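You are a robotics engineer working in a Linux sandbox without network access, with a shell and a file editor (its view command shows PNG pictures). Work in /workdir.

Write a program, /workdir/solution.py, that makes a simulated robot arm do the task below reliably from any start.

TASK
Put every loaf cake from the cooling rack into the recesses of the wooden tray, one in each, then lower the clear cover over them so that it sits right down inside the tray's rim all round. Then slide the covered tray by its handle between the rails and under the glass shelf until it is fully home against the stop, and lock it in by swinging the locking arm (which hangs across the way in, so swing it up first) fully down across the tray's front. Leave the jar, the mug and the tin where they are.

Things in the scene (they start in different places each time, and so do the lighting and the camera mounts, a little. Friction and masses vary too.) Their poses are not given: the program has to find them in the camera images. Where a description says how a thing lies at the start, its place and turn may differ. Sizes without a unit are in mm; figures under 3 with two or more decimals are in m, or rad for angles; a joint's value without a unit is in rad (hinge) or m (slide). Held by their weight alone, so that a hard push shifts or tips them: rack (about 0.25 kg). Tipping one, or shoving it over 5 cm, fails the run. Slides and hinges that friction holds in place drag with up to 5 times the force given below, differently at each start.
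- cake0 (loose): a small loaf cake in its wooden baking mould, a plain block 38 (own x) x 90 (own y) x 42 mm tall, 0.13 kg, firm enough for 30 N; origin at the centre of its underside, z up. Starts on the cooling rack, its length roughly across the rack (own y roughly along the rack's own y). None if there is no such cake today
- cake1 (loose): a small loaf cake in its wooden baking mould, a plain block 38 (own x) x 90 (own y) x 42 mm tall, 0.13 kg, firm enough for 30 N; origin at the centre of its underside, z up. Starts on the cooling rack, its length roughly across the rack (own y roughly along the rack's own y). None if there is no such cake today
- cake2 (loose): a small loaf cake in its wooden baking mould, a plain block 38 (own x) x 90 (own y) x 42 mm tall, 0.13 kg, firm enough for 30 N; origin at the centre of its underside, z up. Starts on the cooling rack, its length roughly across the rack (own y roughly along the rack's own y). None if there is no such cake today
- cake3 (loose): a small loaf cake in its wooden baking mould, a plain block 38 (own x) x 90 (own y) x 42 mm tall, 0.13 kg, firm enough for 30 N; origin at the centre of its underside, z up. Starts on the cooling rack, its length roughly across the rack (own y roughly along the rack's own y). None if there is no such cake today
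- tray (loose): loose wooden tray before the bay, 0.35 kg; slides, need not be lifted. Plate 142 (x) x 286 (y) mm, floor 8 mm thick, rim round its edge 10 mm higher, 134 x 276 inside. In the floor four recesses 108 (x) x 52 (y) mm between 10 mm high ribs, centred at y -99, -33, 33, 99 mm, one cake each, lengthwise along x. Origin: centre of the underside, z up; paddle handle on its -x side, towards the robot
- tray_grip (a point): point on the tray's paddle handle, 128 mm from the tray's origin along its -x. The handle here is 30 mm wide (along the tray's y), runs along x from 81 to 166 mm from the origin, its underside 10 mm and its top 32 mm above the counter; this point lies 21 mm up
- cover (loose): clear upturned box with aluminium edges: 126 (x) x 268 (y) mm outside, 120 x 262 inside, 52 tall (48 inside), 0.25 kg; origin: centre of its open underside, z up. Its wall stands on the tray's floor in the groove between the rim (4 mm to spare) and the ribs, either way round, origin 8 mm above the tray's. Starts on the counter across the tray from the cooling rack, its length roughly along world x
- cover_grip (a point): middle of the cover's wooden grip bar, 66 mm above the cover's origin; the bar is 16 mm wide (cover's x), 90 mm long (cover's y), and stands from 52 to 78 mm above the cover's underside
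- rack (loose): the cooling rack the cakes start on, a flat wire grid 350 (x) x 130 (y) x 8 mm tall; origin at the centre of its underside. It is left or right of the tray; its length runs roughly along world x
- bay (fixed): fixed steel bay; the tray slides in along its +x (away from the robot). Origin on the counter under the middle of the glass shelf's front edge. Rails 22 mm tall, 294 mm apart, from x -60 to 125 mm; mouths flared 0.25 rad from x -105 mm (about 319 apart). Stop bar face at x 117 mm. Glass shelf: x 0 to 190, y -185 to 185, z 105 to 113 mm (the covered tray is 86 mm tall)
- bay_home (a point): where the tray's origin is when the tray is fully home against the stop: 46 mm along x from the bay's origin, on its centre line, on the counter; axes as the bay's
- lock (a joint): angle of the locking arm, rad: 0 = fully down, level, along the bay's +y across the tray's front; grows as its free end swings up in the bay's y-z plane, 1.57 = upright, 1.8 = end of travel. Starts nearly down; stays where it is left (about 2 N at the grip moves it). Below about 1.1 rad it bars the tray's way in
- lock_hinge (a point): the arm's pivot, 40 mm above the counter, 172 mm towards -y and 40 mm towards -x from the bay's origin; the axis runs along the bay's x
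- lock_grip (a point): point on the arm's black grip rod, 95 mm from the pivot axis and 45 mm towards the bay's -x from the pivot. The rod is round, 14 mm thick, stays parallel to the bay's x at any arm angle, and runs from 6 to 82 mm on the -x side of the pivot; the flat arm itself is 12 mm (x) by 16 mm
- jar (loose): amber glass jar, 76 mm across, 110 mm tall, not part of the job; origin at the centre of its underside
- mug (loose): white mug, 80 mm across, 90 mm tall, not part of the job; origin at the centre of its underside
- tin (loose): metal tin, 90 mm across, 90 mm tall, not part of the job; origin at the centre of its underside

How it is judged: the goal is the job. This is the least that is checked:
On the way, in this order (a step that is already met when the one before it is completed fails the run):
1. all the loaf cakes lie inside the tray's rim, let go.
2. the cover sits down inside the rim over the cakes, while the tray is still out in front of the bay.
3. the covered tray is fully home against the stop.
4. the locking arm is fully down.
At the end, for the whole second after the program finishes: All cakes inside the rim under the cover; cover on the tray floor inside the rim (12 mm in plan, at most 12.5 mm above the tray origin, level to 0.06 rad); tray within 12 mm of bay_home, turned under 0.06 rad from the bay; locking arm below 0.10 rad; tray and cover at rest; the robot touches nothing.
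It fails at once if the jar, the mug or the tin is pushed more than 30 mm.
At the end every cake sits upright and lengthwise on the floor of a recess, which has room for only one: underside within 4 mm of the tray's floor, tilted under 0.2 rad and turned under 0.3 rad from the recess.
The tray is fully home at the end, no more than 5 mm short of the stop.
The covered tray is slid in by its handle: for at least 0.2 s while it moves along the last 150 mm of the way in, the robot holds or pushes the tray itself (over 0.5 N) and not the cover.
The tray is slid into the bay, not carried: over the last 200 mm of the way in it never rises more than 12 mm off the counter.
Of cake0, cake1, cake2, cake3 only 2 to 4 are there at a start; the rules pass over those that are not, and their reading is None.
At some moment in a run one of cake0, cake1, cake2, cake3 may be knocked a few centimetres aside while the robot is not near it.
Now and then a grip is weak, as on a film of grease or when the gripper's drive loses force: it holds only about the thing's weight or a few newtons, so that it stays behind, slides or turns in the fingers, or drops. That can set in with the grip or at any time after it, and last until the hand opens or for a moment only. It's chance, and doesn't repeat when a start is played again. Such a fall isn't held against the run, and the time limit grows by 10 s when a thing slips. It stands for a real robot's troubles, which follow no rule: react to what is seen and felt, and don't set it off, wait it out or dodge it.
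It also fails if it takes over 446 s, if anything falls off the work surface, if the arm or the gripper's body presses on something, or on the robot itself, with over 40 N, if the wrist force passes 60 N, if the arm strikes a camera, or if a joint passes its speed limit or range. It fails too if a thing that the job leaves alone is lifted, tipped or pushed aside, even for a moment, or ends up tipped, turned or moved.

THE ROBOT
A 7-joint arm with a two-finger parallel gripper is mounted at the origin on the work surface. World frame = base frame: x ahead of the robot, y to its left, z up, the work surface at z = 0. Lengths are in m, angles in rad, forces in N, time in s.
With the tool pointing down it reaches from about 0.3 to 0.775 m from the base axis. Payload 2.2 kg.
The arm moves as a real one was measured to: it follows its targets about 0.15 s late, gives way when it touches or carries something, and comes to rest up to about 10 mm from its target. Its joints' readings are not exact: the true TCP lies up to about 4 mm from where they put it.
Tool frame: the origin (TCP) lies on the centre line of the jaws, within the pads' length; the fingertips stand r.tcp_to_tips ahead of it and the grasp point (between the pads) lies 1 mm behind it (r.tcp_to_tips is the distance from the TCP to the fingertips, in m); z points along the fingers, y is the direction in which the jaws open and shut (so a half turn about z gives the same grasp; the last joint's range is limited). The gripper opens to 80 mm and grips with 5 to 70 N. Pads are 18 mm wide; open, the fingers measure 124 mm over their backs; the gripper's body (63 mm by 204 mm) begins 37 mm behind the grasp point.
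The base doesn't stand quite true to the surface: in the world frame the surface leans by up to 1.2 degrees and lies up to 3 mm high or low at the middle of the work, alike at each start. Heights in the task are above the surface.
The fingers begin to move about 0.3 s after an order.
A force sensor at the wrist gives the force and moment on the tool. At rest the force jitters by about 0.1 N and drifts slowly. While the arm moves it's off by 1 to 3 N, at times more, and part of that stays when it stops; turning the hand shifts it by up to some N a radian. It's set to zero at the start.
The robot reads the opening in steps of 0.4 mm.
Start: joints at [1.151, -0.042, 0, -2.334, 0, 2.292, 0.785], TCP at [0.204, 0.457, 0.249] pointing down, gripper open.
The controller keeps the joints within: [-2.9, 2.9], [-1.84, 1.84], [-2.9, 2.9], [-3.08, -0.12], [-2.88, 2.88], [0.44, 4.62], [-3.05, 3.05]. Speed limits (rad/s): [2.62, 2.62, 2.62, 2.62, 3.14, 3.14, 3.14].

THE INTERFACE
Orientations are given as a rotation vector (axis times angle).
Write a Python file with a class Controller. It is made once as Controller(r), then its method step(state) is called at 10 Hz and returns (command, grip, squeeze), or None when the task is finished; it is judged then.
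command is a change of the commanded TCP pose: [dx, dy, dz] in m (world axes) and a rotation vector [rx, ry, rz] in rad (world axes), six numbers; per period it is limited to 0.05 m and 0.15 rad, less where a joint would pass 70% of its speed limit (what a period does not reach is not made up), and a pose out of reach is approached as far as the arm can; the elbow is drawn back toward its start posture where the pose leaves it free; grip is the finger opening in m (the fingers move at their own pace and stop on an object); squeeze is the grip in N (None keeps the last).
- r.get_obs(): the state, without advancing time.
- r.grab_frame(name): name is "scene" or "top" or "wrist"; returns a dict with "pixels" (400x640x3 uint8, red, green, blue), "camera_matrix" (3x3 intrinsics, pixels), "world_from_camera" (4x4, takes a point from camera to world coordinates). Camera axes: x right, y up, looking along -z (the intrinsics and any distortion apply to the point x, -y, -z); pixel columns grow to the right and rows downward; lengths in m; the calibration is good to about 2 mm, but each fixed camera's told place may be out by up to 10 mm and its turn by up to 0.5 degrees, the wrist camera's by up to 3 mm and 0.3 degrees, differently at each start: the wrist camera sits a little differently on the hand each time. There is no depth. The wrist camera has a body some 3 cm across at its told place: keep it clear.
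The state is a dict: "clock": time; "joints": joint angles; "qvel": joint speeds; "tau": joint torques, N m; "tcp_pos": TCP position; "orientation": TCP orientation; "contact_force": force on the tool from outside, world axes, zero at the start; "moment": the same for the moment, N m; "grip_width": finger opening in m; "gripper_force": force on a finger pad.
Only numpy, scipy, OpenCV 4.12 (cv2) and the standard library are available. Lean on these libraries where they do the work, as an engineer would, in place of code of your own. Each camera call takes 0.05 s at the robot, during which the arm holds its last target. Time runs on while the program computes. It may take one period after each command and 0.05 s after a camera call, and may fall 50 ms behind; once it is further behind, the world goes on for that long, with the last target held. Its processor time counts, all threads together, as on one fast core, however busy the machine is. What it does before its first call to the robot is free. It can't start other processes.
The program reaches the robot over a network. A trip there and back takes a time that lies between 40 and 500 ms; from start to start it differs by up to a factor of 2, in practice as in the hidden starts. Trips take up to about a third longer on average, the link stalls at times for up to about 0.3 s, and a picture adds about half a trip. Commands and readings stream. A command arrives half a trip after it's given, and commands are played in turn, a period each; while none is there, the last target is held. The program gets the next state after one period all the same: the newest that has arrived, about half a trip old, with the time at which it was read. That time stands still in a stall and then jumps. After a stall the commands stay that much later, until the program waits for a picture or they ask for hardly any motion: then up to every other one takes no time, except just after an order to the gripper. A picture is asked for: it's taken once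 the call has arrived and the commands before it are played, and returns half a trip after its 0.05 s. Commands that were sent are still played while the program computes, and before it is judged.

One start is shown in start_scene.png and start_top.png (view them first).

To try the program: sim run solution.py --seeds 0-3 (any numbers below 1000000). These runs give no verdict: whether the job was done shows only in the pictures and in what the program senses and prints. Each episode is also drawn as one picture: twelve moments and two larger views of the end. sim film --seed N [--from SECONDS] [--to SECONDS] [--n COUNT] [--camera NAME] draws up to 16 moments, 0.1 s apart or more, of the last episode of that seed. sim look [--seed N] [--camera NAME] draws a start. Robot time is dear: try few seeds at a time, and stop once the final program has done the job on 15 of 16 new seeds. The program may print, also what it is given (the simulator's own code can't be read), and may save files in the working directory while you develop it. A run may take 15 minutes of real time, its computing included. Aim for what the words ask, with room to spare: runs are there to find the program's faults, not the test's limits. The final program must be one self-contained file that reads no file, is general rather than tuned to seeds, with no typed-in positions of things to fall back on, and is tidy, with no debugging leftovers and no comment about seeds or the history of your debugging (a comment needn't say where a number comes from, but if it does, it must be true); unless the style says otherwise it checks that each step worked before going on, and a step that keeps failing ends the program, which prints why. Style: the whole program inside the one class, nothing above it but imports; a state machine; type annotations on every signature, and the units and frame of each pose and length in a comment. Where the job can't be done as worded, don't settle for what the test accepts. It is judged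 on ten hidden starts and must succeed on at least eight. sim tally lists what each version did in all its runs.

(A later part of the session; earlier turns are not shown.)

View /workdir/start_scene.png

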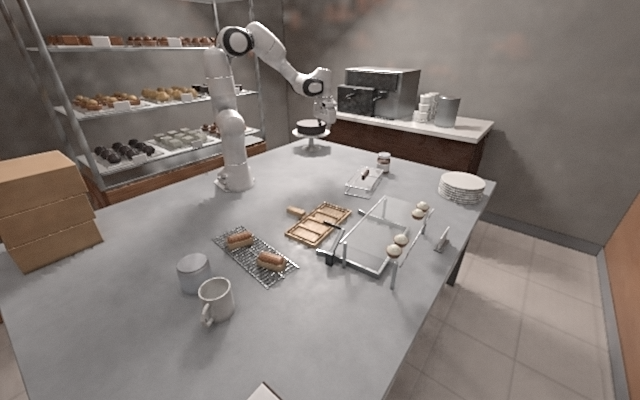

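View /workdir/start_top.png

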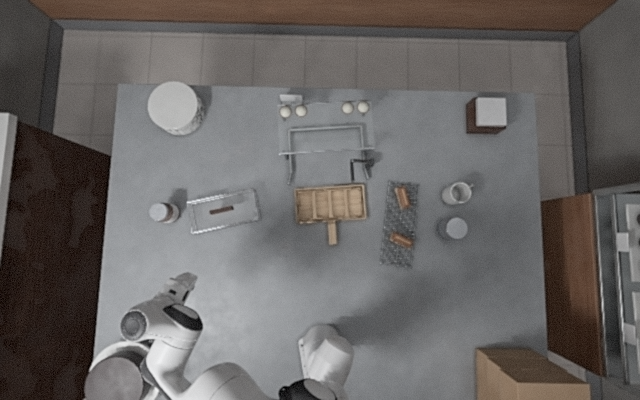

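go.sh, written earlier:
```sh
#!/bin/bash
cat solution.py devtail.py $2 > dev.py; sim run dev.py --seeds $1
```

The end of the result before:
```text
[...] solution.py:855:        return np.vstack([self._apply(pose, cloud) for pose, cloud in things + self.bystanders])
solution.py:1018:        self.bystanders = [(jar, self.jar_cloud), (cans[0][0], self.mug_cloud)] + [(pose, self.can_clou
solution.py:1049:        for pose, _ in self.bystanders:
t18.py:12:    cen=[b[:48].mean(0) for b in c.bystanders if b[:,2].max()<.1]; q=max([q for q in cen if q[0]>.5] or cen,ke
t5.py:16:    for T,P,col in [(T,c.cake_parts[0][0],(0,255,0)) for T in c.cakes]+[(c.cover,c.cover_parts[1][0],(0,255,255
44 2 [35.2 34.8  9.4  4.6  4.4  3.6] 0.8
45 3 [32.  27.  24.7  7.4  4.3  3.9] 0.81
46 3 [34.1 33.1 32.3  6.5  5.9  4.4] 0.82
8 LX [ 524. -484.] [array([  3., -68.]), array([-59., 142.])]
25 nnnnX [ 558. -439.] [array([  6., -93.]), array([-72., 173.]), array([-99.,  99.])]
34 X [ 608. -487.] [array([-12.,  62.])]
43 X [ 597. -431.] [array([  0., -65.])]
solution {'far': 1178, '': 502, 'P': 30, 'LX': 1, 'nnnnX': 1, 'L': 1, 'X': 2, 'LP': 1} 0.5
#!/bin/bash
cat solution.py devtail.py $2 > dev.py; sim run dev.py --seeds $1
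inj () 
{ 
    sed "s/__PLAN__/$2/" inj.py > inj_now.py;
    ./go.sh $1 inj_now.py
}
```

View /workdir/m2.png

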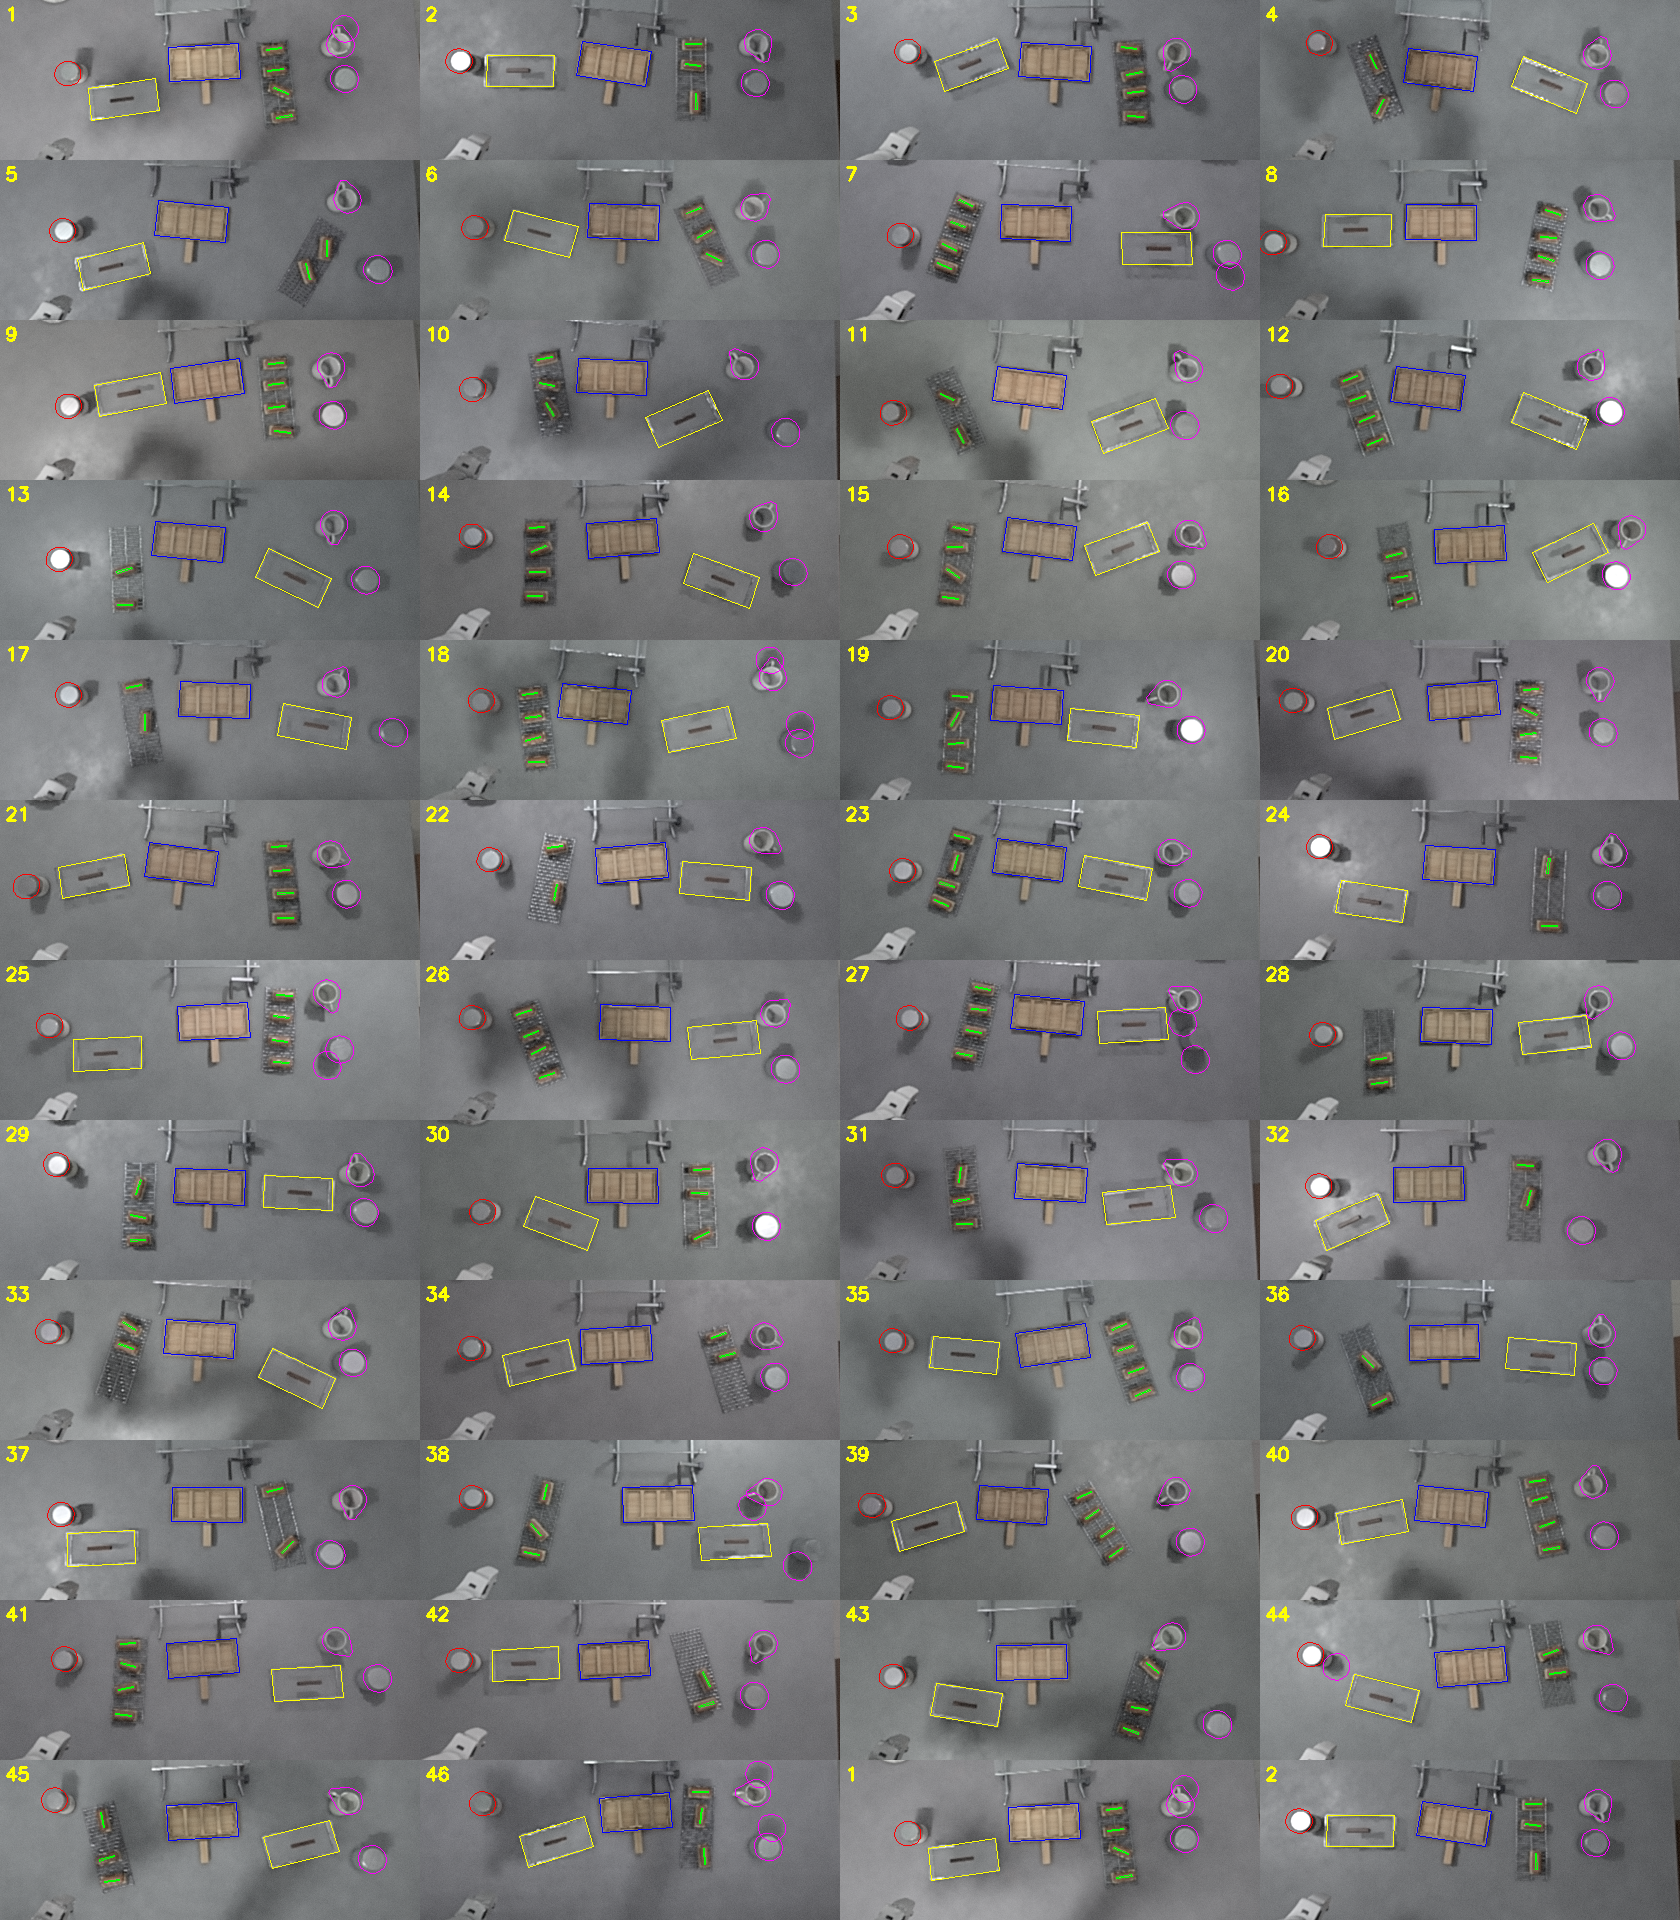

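```bash
cd /workdir && ./go.sh 43,111 2>&1 | cut -c1-220 | tail -40; sim tally | tail -3
```

```text
seed 43: ran (252.41 s, 10.32 s of it while the program computed)
  peaks (forces smoothed over 0.04 s; joint_speed as a share of its limit): {'wrist_N': 19.63, 'joint_speed': 0.53}
  printed:
    89 s: trouble trying to pick up a cake: there is no room for the hand
    251 s: done; 3 cakes covered, tray 0.8 mm from the stop, locking arm at -0.02 rad
    TAG 656718 cakes [  -1.  -102.2    8.9 -136.1  -10.7   -5.9] [ -2.2  99.1   8.    3.4 -10.2   5.7] [-3.8 32.3  8.5  1.9  0.8 -8.7] cover [  -1.3   -0.     8.    -1.2   -0.5 1569.7] tray [45.2  0.2 -0.  -0.  -0.   0.9
seed 111: ran (209.65 s, 7.73 s of it while the program computed)
  peaks (forces smoothed over 0.04 s; joint_speed as a share of its limit): {'wrist_N': 17.91, 'joint_speed': 0.5}
  printed:
    52 s: trouble trying to pick up a cake: there is no room for the hand
    208 s: done; 2 cakes covered, tray 0.6 mm from the stop, locking arm at -0.01 rad
    TAG 229235 cakes [ -8.2 100.7   8.1  48.2   1.2 -10.6] [ -4.5 -96.6   8.6  -0.6 -19.8   6.9] cover [  -1.7    0.7    8.     8.1   -1.8 1571.4] tray [45.4 -1.1 -0.5  0.  -0.   3.3] lock -0.013
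seed 43 drawn, picture: /workdir/pics/film_42_43.png
seed 111 drawn, picture: /workdir/pics/film_42_111.png
2 run
version 20, dev.py: 2 runs, on seeds 100,109; peak wrist force 19 N, highest fall 0 mm, largest shift of a thing to be left alone 0 mm
version 21, dev.py: 2 runs, on seeds 43,111; peak wrist force 20 N, highest fall 1 mm, largest shift of a thing to be left alone 4 mm
The program as it stands hasn't run.
```

```bash
cd /workdir && sim film --seed 43 --from 84 --to 125 --n 16 --camera top; head -c 3000 data/656718.txt
```

View /workdir/pics/film_42_43.png

```text
picture: /workdir/pics/part_11_43.png
0.0 == _calibrate
5.5   fit#2 ['warm', 'warm'] [98 75] [100 100] [  0.5   0.4   2.4  14.7 -14.3  -2.1]
14.3   fit#6 ['warm', 'warm', 'warm'] [ 98 100 100] [100  51 100] [-2.5 -0.2  0.   2.8  5.6 -0.3 -1.7 -0.1  0.2  3.6]
14.3   fit#6 ['dark', 'dark', 'any'] [ 76  86  77  85  70  47  65  58 100  88] [100 100 100 100  78  69 100 100 100 100] [-2.1  0.   0.3  0.   0.   4.  -7.6]
14.3 lag 0.89 ground [ 0.   0.  -2.9 17.8 -8.3  0. ] fix [ 0.1 -1.2 -0.8 -3.6  0.2  0.1] top [ 4.  -5.9] tray [551.   46.1   0.    0.    0.   27.7] bay [747.8  64.5   0.3   0.    0.   61.6] rel [-197.6   -6.2   -0.3   -0.    -0.   -34. ] lock 0.512 {False: 1.0682768821716309, True: 1.0279803276062012}
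14.3 == _survey
14.3 [ -28.  -469.5    8.     0.     0.   852.3] [-185.6 -414.2    8.     0.     0.  1332.3] [-271.7 -381.8    8.     0.     0.  1252.3]
14.3 == _pick_cake
21.1   fit#8 ['grey', 'grey'] [100 100] [100  43] [ -0.2  -2.4   1.5  -1.9 -14.1  30.2]
21.1   fit#8 ['grey', 'grey', 'red'] [100  88  85  95  66  60] [100  44 100  51  98  53] [  0.9  -2.1   0.  -46.2  12.3  -8.7]
21.1   fit#8 ['red', 'red'] [48 46] [100  80] [  5.2  -5.9   1.8   1.  -40.1 184.8]
21.1   fit#8 ['red', 'red', 'any'] [36 38 41 48] [100  78 100  69] [   2.6    1.6    0.6   68.8 -103.5   32.6]
21.1   fit#8 ['red', 'red'] [60 36] [100  85] [ -1.2   3.9   7.4   1.6 -25.8 -48.7]
21.1   fit#8 ['red', 'red', 'any'] [40 54 47 46] [100  89 100 100] [ -0.2  -1.9   0.5  -3.6 -17.7  16.1]
21.1   fit#8 ['grey', 'grey'] [100 100] [100 100] [ 0.3  0.3 -0.2 -0.   5.9 13.9]
21.1   fit#8 ['grey', 'grey', 'red'] [100 100  85  91  67  79] [100 100 100 100 100 100] [ 1.8 -0.3  0.7 -7.1 -0.5 -1.2]
21.1   fit#8 ['grey', 'grey'] [100 100] [100 100] [  0.1   0.9  -0.5  -0.8  -1.  -10.5]
21.1   fit#8 ['grey', 'grey', 'red'] [100 100  91  89  75  87] [100 100 100 100 100 100] [-0.8 -0.5  0.7 -4.6 31.3 12.5]
24.4   fit#9 ['grey', 'red', 'any'] [100  87  84] [100 100 100] [  0.7   0.2   0.5  -0.6 -13.   -1.7]
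28.0   settle 3.3s [-0.6  0.6  0.5 -0.2 -1.2  4.6] trim [  2.9  -6.5  -2.6 -11.3  16.8  -0.5]
29.8   settle 0.2s [-0.3 -0.4  0.4  2.   3.   4.8] trim [  2.9  -6.5  -2.6 -11.3  16.8  -0.5]
31.1 == _place_cake
33.2   fit#10 ['grey', 'red', 'any'] [100  77  75  92] [70 48 32 40] [ 0.3  0.2  0.7 -5.4  9.3 -2.1]
33.2   in hand [  0.6  -0.1 -29.8  -7.5   6.3  -2.1]
38.0   fit#11 ['grey', 'red', 'any'] [91 70 96 97] [70 48 31 39] [ -0.6  -0.   -0.5   4.2 -19.5  -4.4]
38.0   in hand [  0.6   0.  -30.3  -3.2 -13.2  -6.5]
40.2   settle 2.0s [ 0.5  0.4 -0.4  2.7 -5.1  4. ] trim [  5.   -0.5  -1.6 -16.9  -1.6  -0. ]
42.3   lowered 1.5 [-1.6 -0.4  3.6] [-1.6 -0.4  4.5 -2.  16.   3. ]
44.3 == _check_cakes
48.5   fit#13 ['warm', 'warm', 'warm'] [ 99 100  60  70] [100 100 100 100] [ 0.1 -0.4  0.  -0.  -0.  -2.1]
48.5   fit#13 ['grey', 'grey'] [80 97] [100 100] [-4.  -0.2  1.6 -1.1 93.1 87.7]
48.5   fit#13 ['grey', 'grey', 'red'] [ 66 100  82  85  87  96] [100 100 100 100 100 100] [  2.3  -0.5  -1.3 -30.1 -71.2 -42.6]
48.5   fit#13 ['
```

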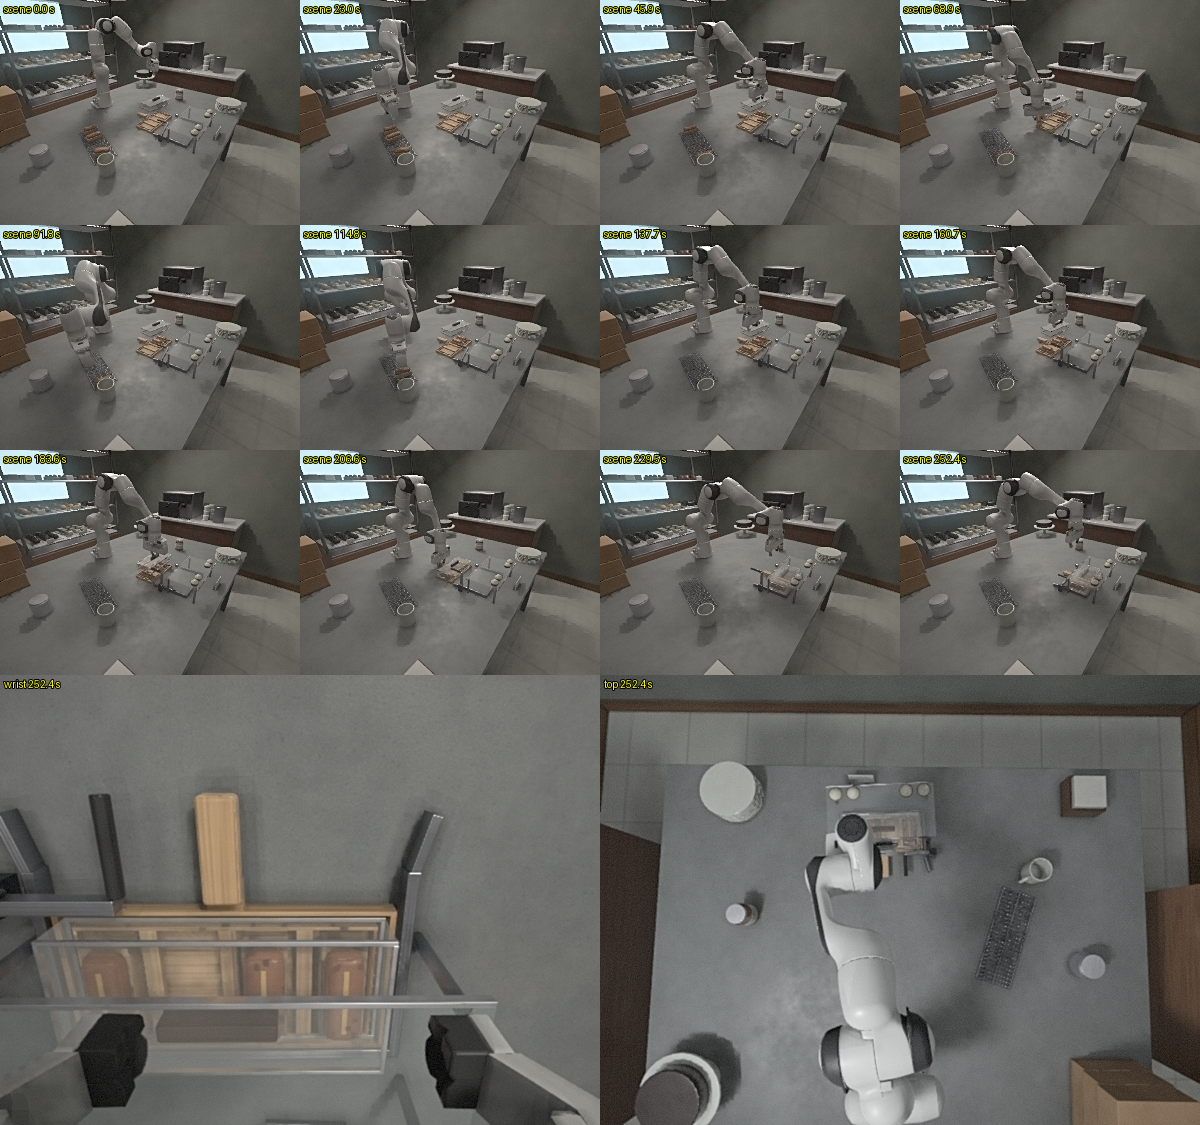

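View /workdir/pics/part_11_43.png

```bash
cd /workdir && grep -v "fit#" data/656718.txt | awk '$1>84 && $1<135' | cut -c1-200
```

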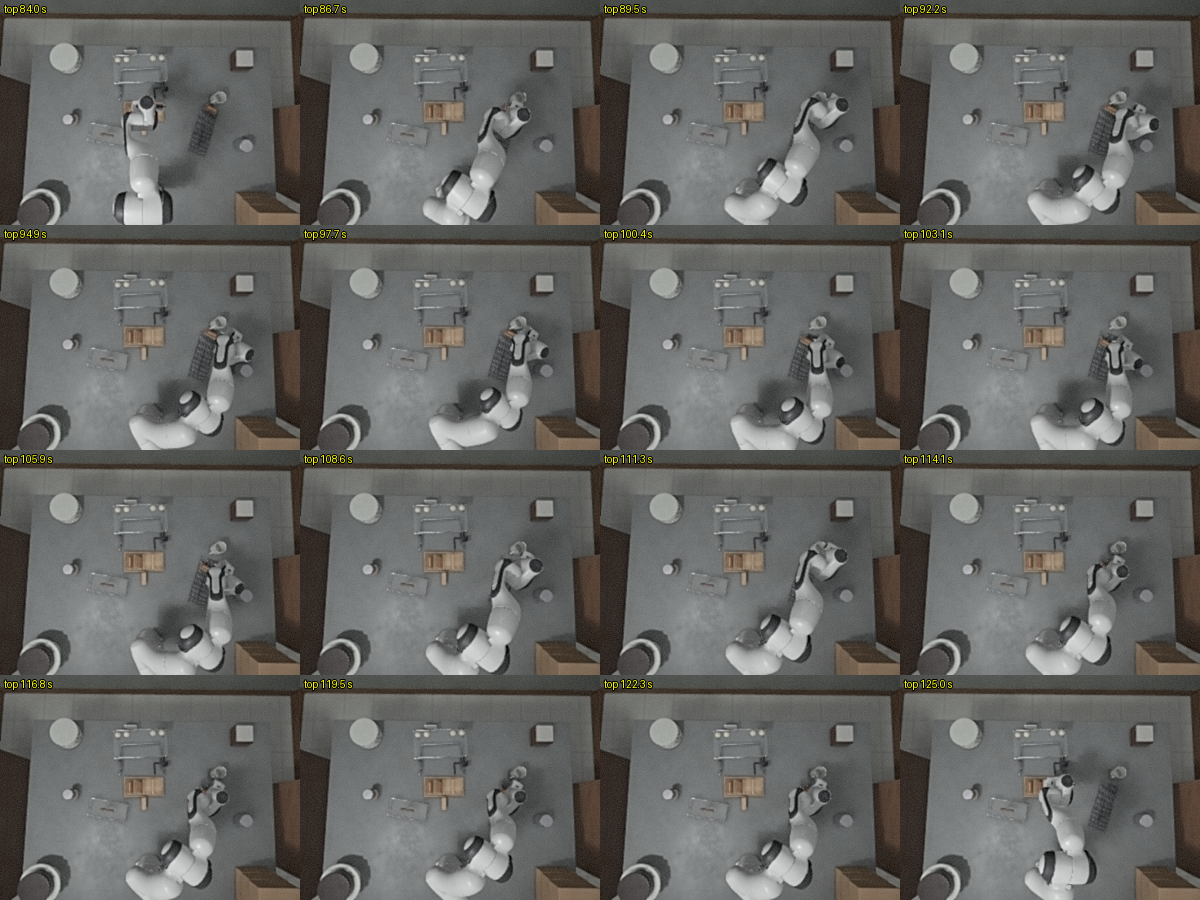

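```text
89.5 == _pull_cake
94.6   settle 2.1s [ 0.5  1.2  0.3  3.8  0.9 -3.5] trim [  5.5  -5.8  -1.8 -28.1   0.5   8.9]
96.6   settle 0.2s [  0.4   0.8   1.6  -8.  -15.4  -2. ] trim [  5.5  -5.8  -1.8 -28.1   0.5   8.9]
101.2   settle 2.0s [-0.5  0.5 -0.6  2.2 -0.3 -1.8] trim [ -1.3  -1.    4.5 -26.4   3.4   1.8]
103.3   lowered 1.5 [ 0.3 -0.3  0.9] [-5.   4.3  6.5  5.5  3.8 -3.1]
106.8 == _pick_cake
116.5   settle 2.7s [ 0.6  0.3  0.4 -2.3  0.2  0.8] trim [  6.6  -5.2  -2.5 -26.9 -12.1   8.3]
118.3   settle 0.1s [ 1.1 -0.3  0.2 -2.6 -2.5  0.6] trim [  6.6  -5.2  -2.5 -26.9 -12.1   8.3]
119.6 == _place_cake
121.6   in hand [ -0.4   4.1 -30.6 123.1  10.2  -1.2]
126.2   in hand [ -0.3   4.1 -30.4 130.3  11.   -1. ]
131.2   settle 4.7s [ 0.1  0.1 -0.3 -1.4 -0.7  0.1] trim [ 5.4 -1.4  1.   0.1 25.4  7.3]
133.3   lowered 0.7 [-0.  -0.   0.2] [-1.6  0.3  3.7 -1.6  0.2  0.3]
```

```bash
cd /workdir && awk '$1>106 && $1<145' data/656718.txt | cut -c1-220; cat fr.py
```

```text
106.8 == _pick_cake
110.5   fit#24 ['grey', 'grey'] [100 100] [100 100] [ -0.7  -0.2   0.8   0.1   3.  -22. ]
110.5   fit#24 ['grey', 'grey', 'red'] [100 100  89  92  80  87] [100 100 100 100 100 100] [ 1.5 -0.1  0.6 -0.7  2.4 -0.5]
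113.4   fit#25 ['grey', 'red', 'any'] [100  82  85] [100 100 100] [  0.6  -0.2  -0.3 -10.3  -5.4  -0.4]
116.5   settle 2.7s [ 0.6  0.3  0.4 -2.3  0.2  0.8] trim [  6.6  -5.2  -2.5 -26.9 -12.1   8.3]
118.3   settle 0.1s [ 1.1 -0.3  0.2 -2.6 -2.5  0.6] trim [  6.6  -5.2  -2.5 -26.9 -12.1   8.3]
119.6 == _place_cake
121.6   fit#26 ['grey', 'red', 'any'] [93 80 72 89] [70 50 34 42] [ 0.2  0.4 -0.6 -9.   7.7 -1.1]
121.6   in hand [ -0.4   4.1 -30.6 123.1  10.2  -1.2]
126.2   fit#27 ['grey', 'red', 'any'] [100  84  93  96] [70 50 34 41] [ 0.1 -0.3  0.2  7.3  0.7  0.1]
126.2   in hand [ -0.3   4.1 -30.4 130.3  11.   -1. ]
131.2   settle 4.7s [ 0.1  0.1 -0.3 -1.4 -0.7  0.1] trim [ 5.4 -1.4  1.   0.1 25.4  7.3]
133.3   lowered 0.7 [-0.  -0.   0.2] [-1.6  0.3  3.7 -1.6  0.2  0.3]
135.4 == _check_cakes
139.6   fit#29 ['warm', 'warm', 'warm'] [100 100  56  65] [100 100  30  31] [-0.  -0.1  0.   0.  -0.  -2.4]
139.6   fit#29 ['grey', 'grey'] [100 100] [100 100] [  2.3  -0.8  -0.2  -1.2 -17.7  29.4]
139.6   fit#29 ['grey', 'grey', 'red'] [100 100  65  68  74  53] [100 100 100 100 100 100] [ -0.7  -1.4   0.7 -39.9  10.7  -4.7]
139.6   fit#29 ['red', 'red'] [81 58] [100 100] [   0.4  -14.5    2.8   -6.6  -66.1 -109.2]
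139.6   fit#29 ['red', 'red', 'any'] [58 51 62 61] [100 100 100 100] [  0.3  -0.1   0.3 106.1  -3.6 -14. ]
139.6   fit#29 ['red', 'red'] [57 42] [100 100] [  2.4  -9.7   0.5  -1.  -64.9 265.7]
139.6   fit#29 ['red', 'red', 'any'] [45 33 47 38] [100 100 100 100] [  0.3  -3.8  -2.7 -68.8   5.5 -26.5]
139.6   fit#29 ['grey', 'grey'] [100 100] [100 100] [ 1.5  0.3 -0.3 -0.2  6.7 20.6]
139.6   fit#29 ['grey', 'grey', 'red'] [100 100  89  76  56  47] [100 100 100 100 100 100] [ 1.5  2.4  0.9 61.7 -8.9 -3.1]
139.6   fit#29 ['grey', 'grey'] [100 100] [100 100] [ 0.9  0.8  0.1  0.  -4.3 34.2]
139.6   fit#29 ['grey', 'grey', 'red'] [100 100  89  90  85  65] [100 100 100 100 100 100] [  0.7   0.1  -0.    1.3 -16.4  -6.4]
139.6 [  -1.1 -101.9    8.8 -130.9   -7.5   -3.9] [ -1.7  99.    8.1   1.4 -20.7   0.1] [-3.6 32.3  8.5  1.4 -2.3 -9.6]
139.6 == _swing_lock
import sys,pickle,cv2,numpy as np
L,F=pickle.load(open(f'data/{sys.argv[1]}.pkl','rb'))
ids=[int(a) for a in sys.argv[2:]] or range(len(F))
z=1.5 if len(ids)<=6 else 1 if len(ids)<=15 else .6
I=[]
for i in ids:
    im=cv2.resize(F[i]['pixels'][...,::-1],None,fx=z,fy=z,interpolation=cv2.INTER_CUBIC)
    for p in F[i]['fits']: cv2.polylines(im,[np.int32((cv2.convexHull(p.astype(np.float32))*z+(z-1)/2)*16)],True,(0,255,0),1,cv2.LINE_AA,4)
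    I.append(cv2.putText(im,f"{i} {F[i].get('cur','')} {F[i]['st']['clock']:.0f}",(5,18),0,.55,(0,255,255),1))
n={1.5:2,1:3,.6:5}[z]
I+=[0*I[0]]*(-len(I)%n)
cv2.imwrite('m.png',np.vstack([np.hstack(I[i:i+n]) for i in range(0,len(I),n)]))
```

```bash
cd /workdir && python3 - <<'EOF'
import pickle,cv2,numpy as np
L,F=pickle.load(open('data/656718.pkl','rb'))
I=[F[i]['pixels'][...,::-1] for i in (22,23,24,25,26,27,28,29,32)]
I=[cv2.putText(im.copy(),str(i),(5,20),0,.7,(0,255,255),2) for i,im in zip((22,23,24,25,26,27,28,29,32),I)]
cv2.imwrite('m.png',np.vstack([np.hstack(I[i:i+3]) for i in (0,3,6)]))
EOF
```

View /workdir/m.png

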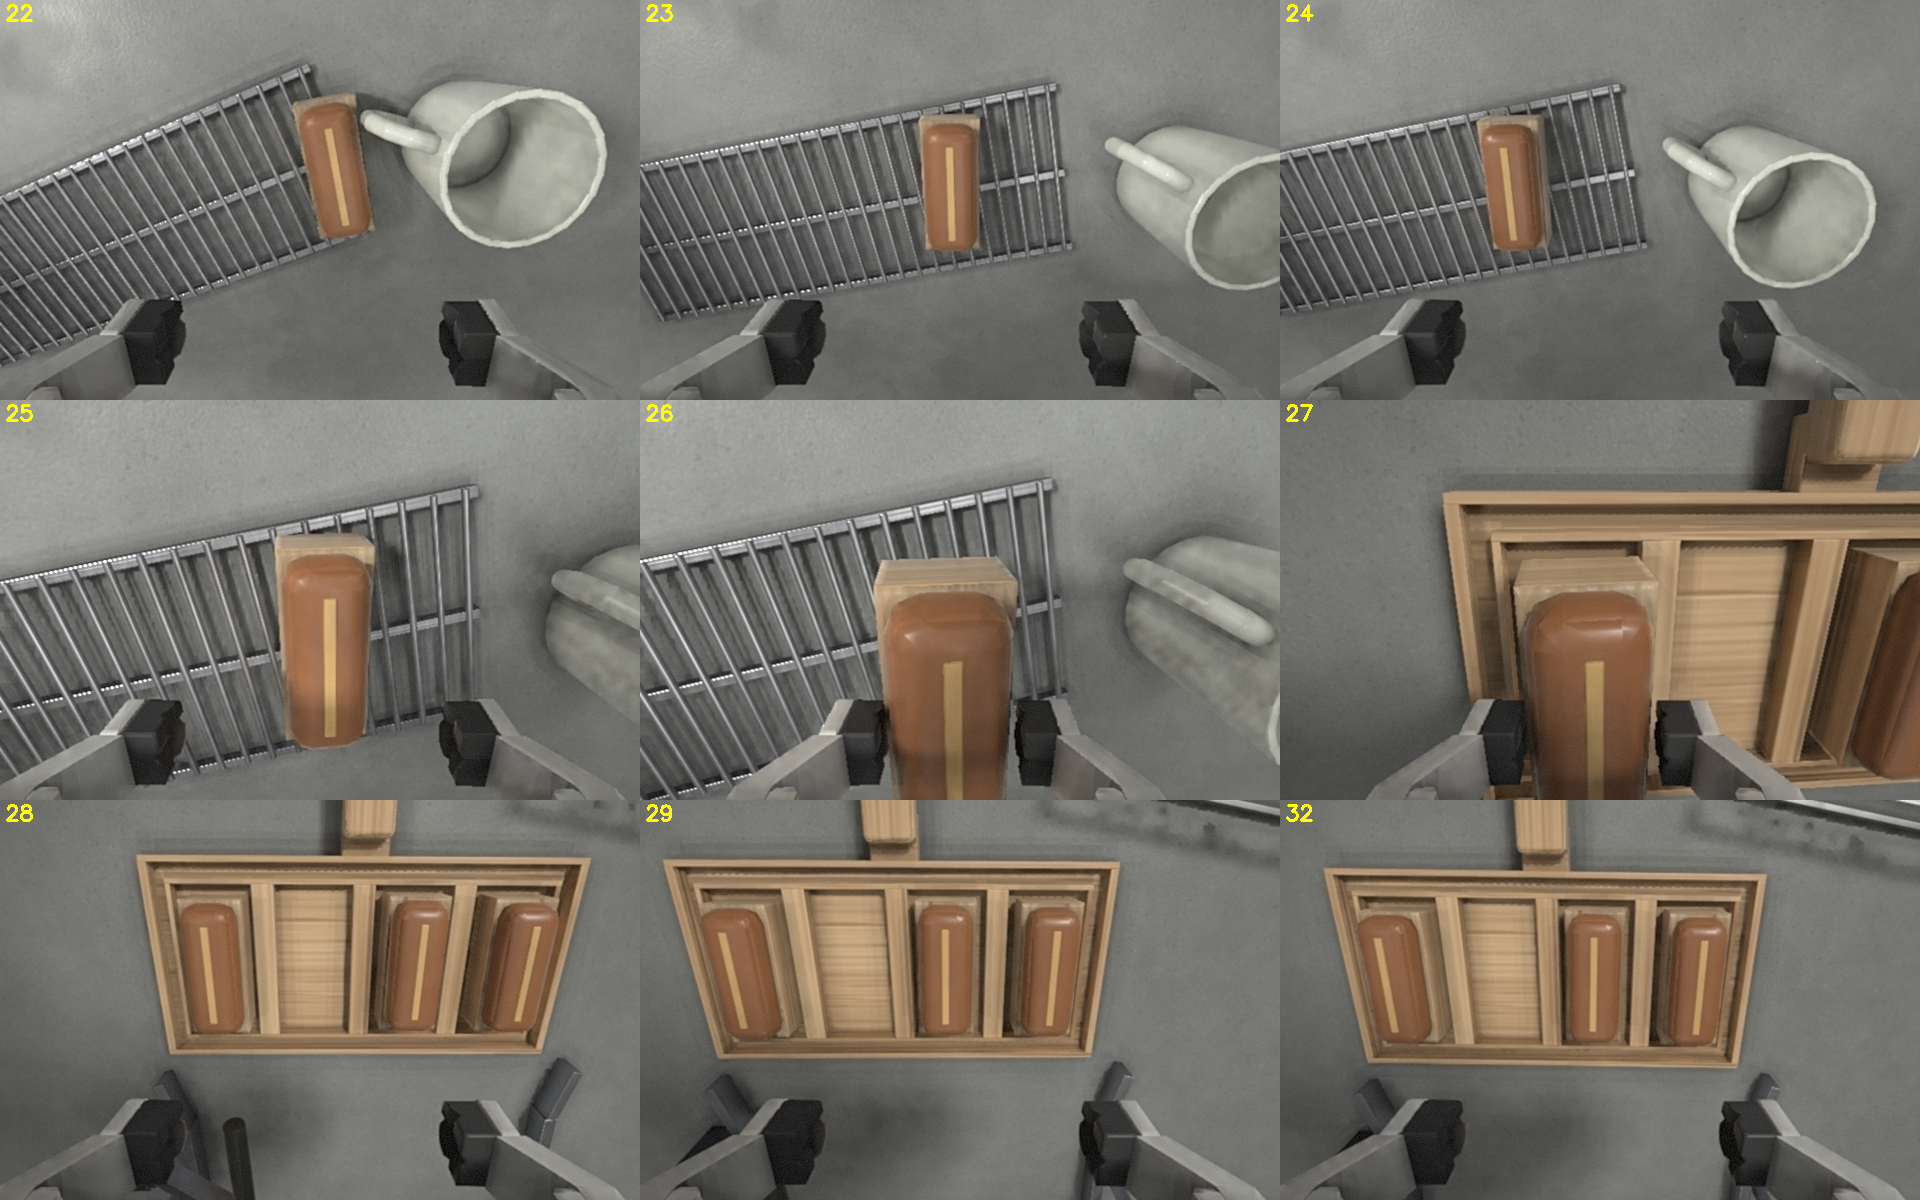

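```bash
cd /workdir && source injf.sh; inj 13 "[('_place_cake','y',0.15,0.5,0.006)]" 2>&1 | cut -c1-240 | tail -20; sim tally | tail -2
```

```bash
cd /workdir && cat > tidy.py <<'EOF'
import ast,re
s=open('solution.py').read(); t=ast.parse(s)
print('top:',[type(n).__name__ for n in t.body])
for n in ast.walk(t):
    if isinstance(n,ast.FunctionDef):
        a=n.args
        for x in a.args+a.kwonlyargs+[y for y in (a.vararg,a.kwarg) if y]:
            if x.annotation is None and x.arg!='self': print('no annot',n.name,x.arg)
        if n.returns is None: print('no ret',n.name)
        st={x.id for x in ast.walk(n) if isinstance(x,ast.Name) and isinstance(x.ctx,ast.Store)}|{x.arg for x in a.args}
        ld={x.id for x in ast.walk(n) if isinstance(x,ast.Name) and isinstance(x.ctx,ast.Load)}
        if st-ld-{'_'}: print('unused',n.name,st-ld-{'_'})
cls=t.body[-1]
names=[n.name for n in cls.body if isinstance(n,ast.FunctionDef)]+[x.id for n in cls.body if isinstance(n,ast.Assign) for x in ast.walk(n.targets[0]) if isinstance(x,ast.Name)]
names+=list({x.attr for x in ast.walk(t) if isinstance(x,ast.Attribute) and isinstance(x.ctx,ast.Store)})
for k in names:
    if len(re.findall(r'\b'+k+r'\b',s))<2: print('only once',k)
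print('long',[(i+1,len(l)) for i,l in enumerate(s.split('\n')) if len(l)>130])
print(re.findall(r'(?i)seed|debug|todo|open\(|pickle|hack',s), len(s.split('\n')))
EOF
python3 tidy.py; sed -n 255,284p solution.py
```

```text
seed 13: ran (293.5 s, 12.11 s of it while the program computed)
  peaks (forces smoothed over 0.04 s; joint_speed as a share of its limit): {'wrist_N': 21.04, 'joint_speed': 0.54}
  printed:
    INJECT 27.8 _place_cake y 0.15
    34 s: trouble trying to put a cake into a recess: it slipped out of the fingers
    37 s: trouble trying to check the cakes: the last one moved does not sit in a recess
    41 s: trouble trying to pick up a cake: it is not where it was last seen
    202 s: trouble trying to lower the cover into the tray: it slipped out of the fingers
    292 s: done; 2 cakes covered, tray -0.1 mm from the stop, locking arm at -0.02 rad
    TAG 694106 cakes [   -2.4    99.2     8.5    -0.7   -12.3 -3137.8] [   -0.    -98.5     9.1     9.6     3.6 -3138.3] cover [  -0.7    0.6    8.3   -2.1   -1.1 1569.3] tray [46.1  0.5 -0.2 -0.  -0.   3.6] lock -0.025
seed 13 drawn, picture: /workdir/pics/film_43_13.png
1 run
version 22, dev.py: 1 runs, on seeds 13; peak wrist force 21 N, highest fall 29 mm, largest shift of a thing to be left alone 0 mm
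The program as it stands hasn't run.
```

```text
top: ['ImportFrom', 'Import', 'ImportFrom', 'ImportFrom', 'ImportFrom', 'ImportFrom', 'Import', 'Import', 'ImportFrom', 'ImportFrom', 'ClassDef']
only once __init__
long []
[] 1468
            can_wait = self._is_tumbled(self.cakes[i]) and not self._is_over_tray(self.cakes[i], self.cake_cloud)
            return can_wait, grips[i].cost + self._distance(self.cakes[i], self.tray)

        self.cake_index = index = min(loose, key=order)
        views = yield from self._look_twice(self._above(grips[index].pose, self.TRAVEL_HEIGHT), 0.03)
        if index not in self._find_cakes(views, self.cakes[index]):
            return self._retry("it is not where it was last seen", self.State.SURVEY)
        cake = self.cakes[index]
        if self._recess_of(cake) is not None:
            return self.State.CHECK_CAKES
        grip = self._plan_grip(index, cake)
        if grip.cramped:
            return self._retry("there is no room for the hand", self.State.PULL_CAKE)

        yield from self._travel(self._above(grip.pose, self.TRAVEL_HEIGHT))
        yield from self._move(grip.pose @ self._pose(z=0.045))
        yield from self._wait(0.3)
        seen, fit = self._fit_pose([self._picture()], cake, self._parts_of(cake), self.SMALL_SPREAD, (5, 3, 2.5))
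        if fit.matched[:2].mean() < 0.45 or self._distance(seen, cake) > 0.005:
            raise self.Setback("it has moved")
        yield from self._take(grip.pose, grip.opening, self.CAKE_GRIP_WIDTH, self.CAKE_SQUEEZE, 0.035)
        self._note_in_hand(self._base_of(cake))
        return self.State.RETURN_CAKE if self._is_tumbled(cake) else self.State.PLACE_CAKE

    def _pull_cake(self) -> Generator[np.ndarray, None, State]:
        """Draws a cake away from tall things by its end, with the hand leaning back from them."""
        pull = self._plan_pull(self.cake_index)
        if pull is None:
            return self.State.NUDGE_CAKE
        yield from self._shift_leaning(pull.start, pull.end, self.PULL_OPENING, pull.end[2, 3] + 0.01)
```

```bash
cd /workdir && grep "==" data/694106.txt | tr '\n' ' '
```

View /workdir/pics/film_43_13.png

```text
0.0 == _calibrate 12.6 == _survey 12.6 == _pick_cake 25.5 == _place_cake 29.1 == _back_off 33.7 == _check_cakes 37.0 == _pick_cake 40.7 == _survey 43.0 == _pick_cake 55.2 == _return_cake 64.3 == _right_cake 112.7 == _pick_cake 123.3 == _place_cake 133.8 == _check_cakes 137.5 == _pick_cake 150.8 == _place_cake 162.9 == _check_cakes 166.4 == _swing_lock 178.0 == _check_lock 181.6 == _check_cakes 185.2 == _pick_cover 197.9 == _place_cover 199.1 == _back_off 202.3 == _check_cover 205.6 == _check_cakes 210.8 == _pick_cover 223.6 == _place_cover 241.8 == _check_cover 245.3 == _slide_tray 271.2 == _check_home 273.1 == _swing_lock 288.1 == _check_lock
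```

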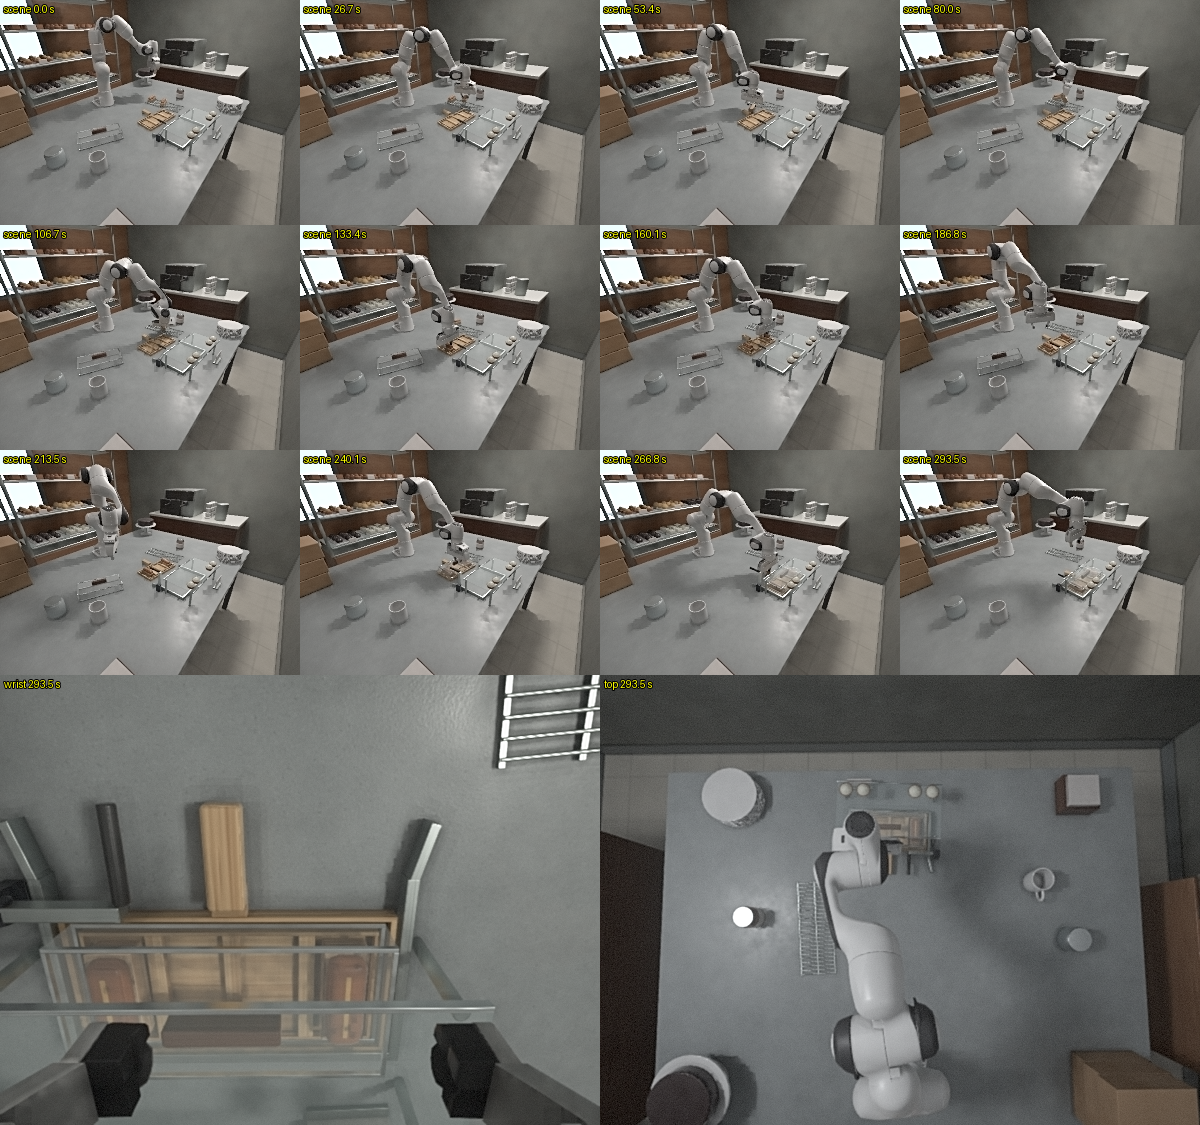

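```bash
cd /workdir && cp solution.py sol_v23.py && sim run solution.py --seeds 112-115 2>&1 | cut -c1-220; sim tally | tail -2; cat ends.py
```

```text
seed 112: ran (236.02 s, 11.88 s of it while the program computed)
  peaks (forces smoothed over 0.04 s; joint_speed as a share of its limit): {'wrist_N': 22.81, 'joint_speed': 0.55}
  printed:
    234 s: done; 4 cakes covered, tray -1.0 mm from the stop, locking arm at -0.02 rad
seed 113: ran (218.6 s, 8.8 s of it while the program computed)
  peaks (forces smoothed over 0.04 s; joint_speed as a share of its limit): {'wrist_N': 21.03, 'joint_speed': 0.53}
  printed:
    217 s: done; 3 cakes covered, tray 0.2 mm from the stop, locking arm at -0.02 rad
seed 114: ran (213.37 s, 6.71 s of it while the program computed)
  peaks (forces smoothed over 0.04 s; joint_speed as a share of its limit): {'wrist_N': 20.07, 'joint_speed': 0.41}
  printed:
    190 s: trouble trying to swing the locking arm: it slipped out of the fingers
    194 s: trouble trying to check the locking arm: it stands at 0.13 rad
    212 s: done; 2 cakes covered, tray 0.5 mm from the stop, locking arm at -0.01 rad
seed 115: ran (234.57 s, 9.56 s of it while the program computed)
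  peaks (forces smoothed over 0.04 s; joint_speed as a share of its limit): {'wrist_N': 22.0, 'joint_speed': 0.51}
  printed:
    49 s: trouble trying to check the cakes: the tray has moved between the two pictures
    233 s: done; 3 cakes covered, tray -0.4 mm from the stop, locking arm at -0.01 rad
seed 112 drawn, picture: /workdir/pics/film_47_112.png
seed 113 drawn, picture: /workdir/pics/film_47_113.png
seed 114 drawn, picture: /workdir/pics/film_47_114.png
seed 115 drawn, picture: /workdir/pics/film_47_115.png
4 run
version 22, dev.py: 1 runs, on seeds 13; peak wrist force 21 N, highest fall 29 mm, largest shift of a thing to be left alone 0 mm
version 23, solution.py as it stands: 4 runs, on seeds 112-115; peak wrist force 23 N, highest fall 1 mm, largest shift of a thing to be left alone 0 mm
import sys,cv2,numpy as np
I=[]
for p in sys.argv[1:]:
    im=cv2.imread(p); I.append(cv2.putText(np.hstack([im[675:,:600],cv2.resize(im[780:1010,690:1150],(900,450),interpolation=cv2.INTER_CUBIC)]),p[-7:-4],(5,45),0,.8,(0,255,255),2))
cv2.imwrite('m.png',np.vstack(I))
```

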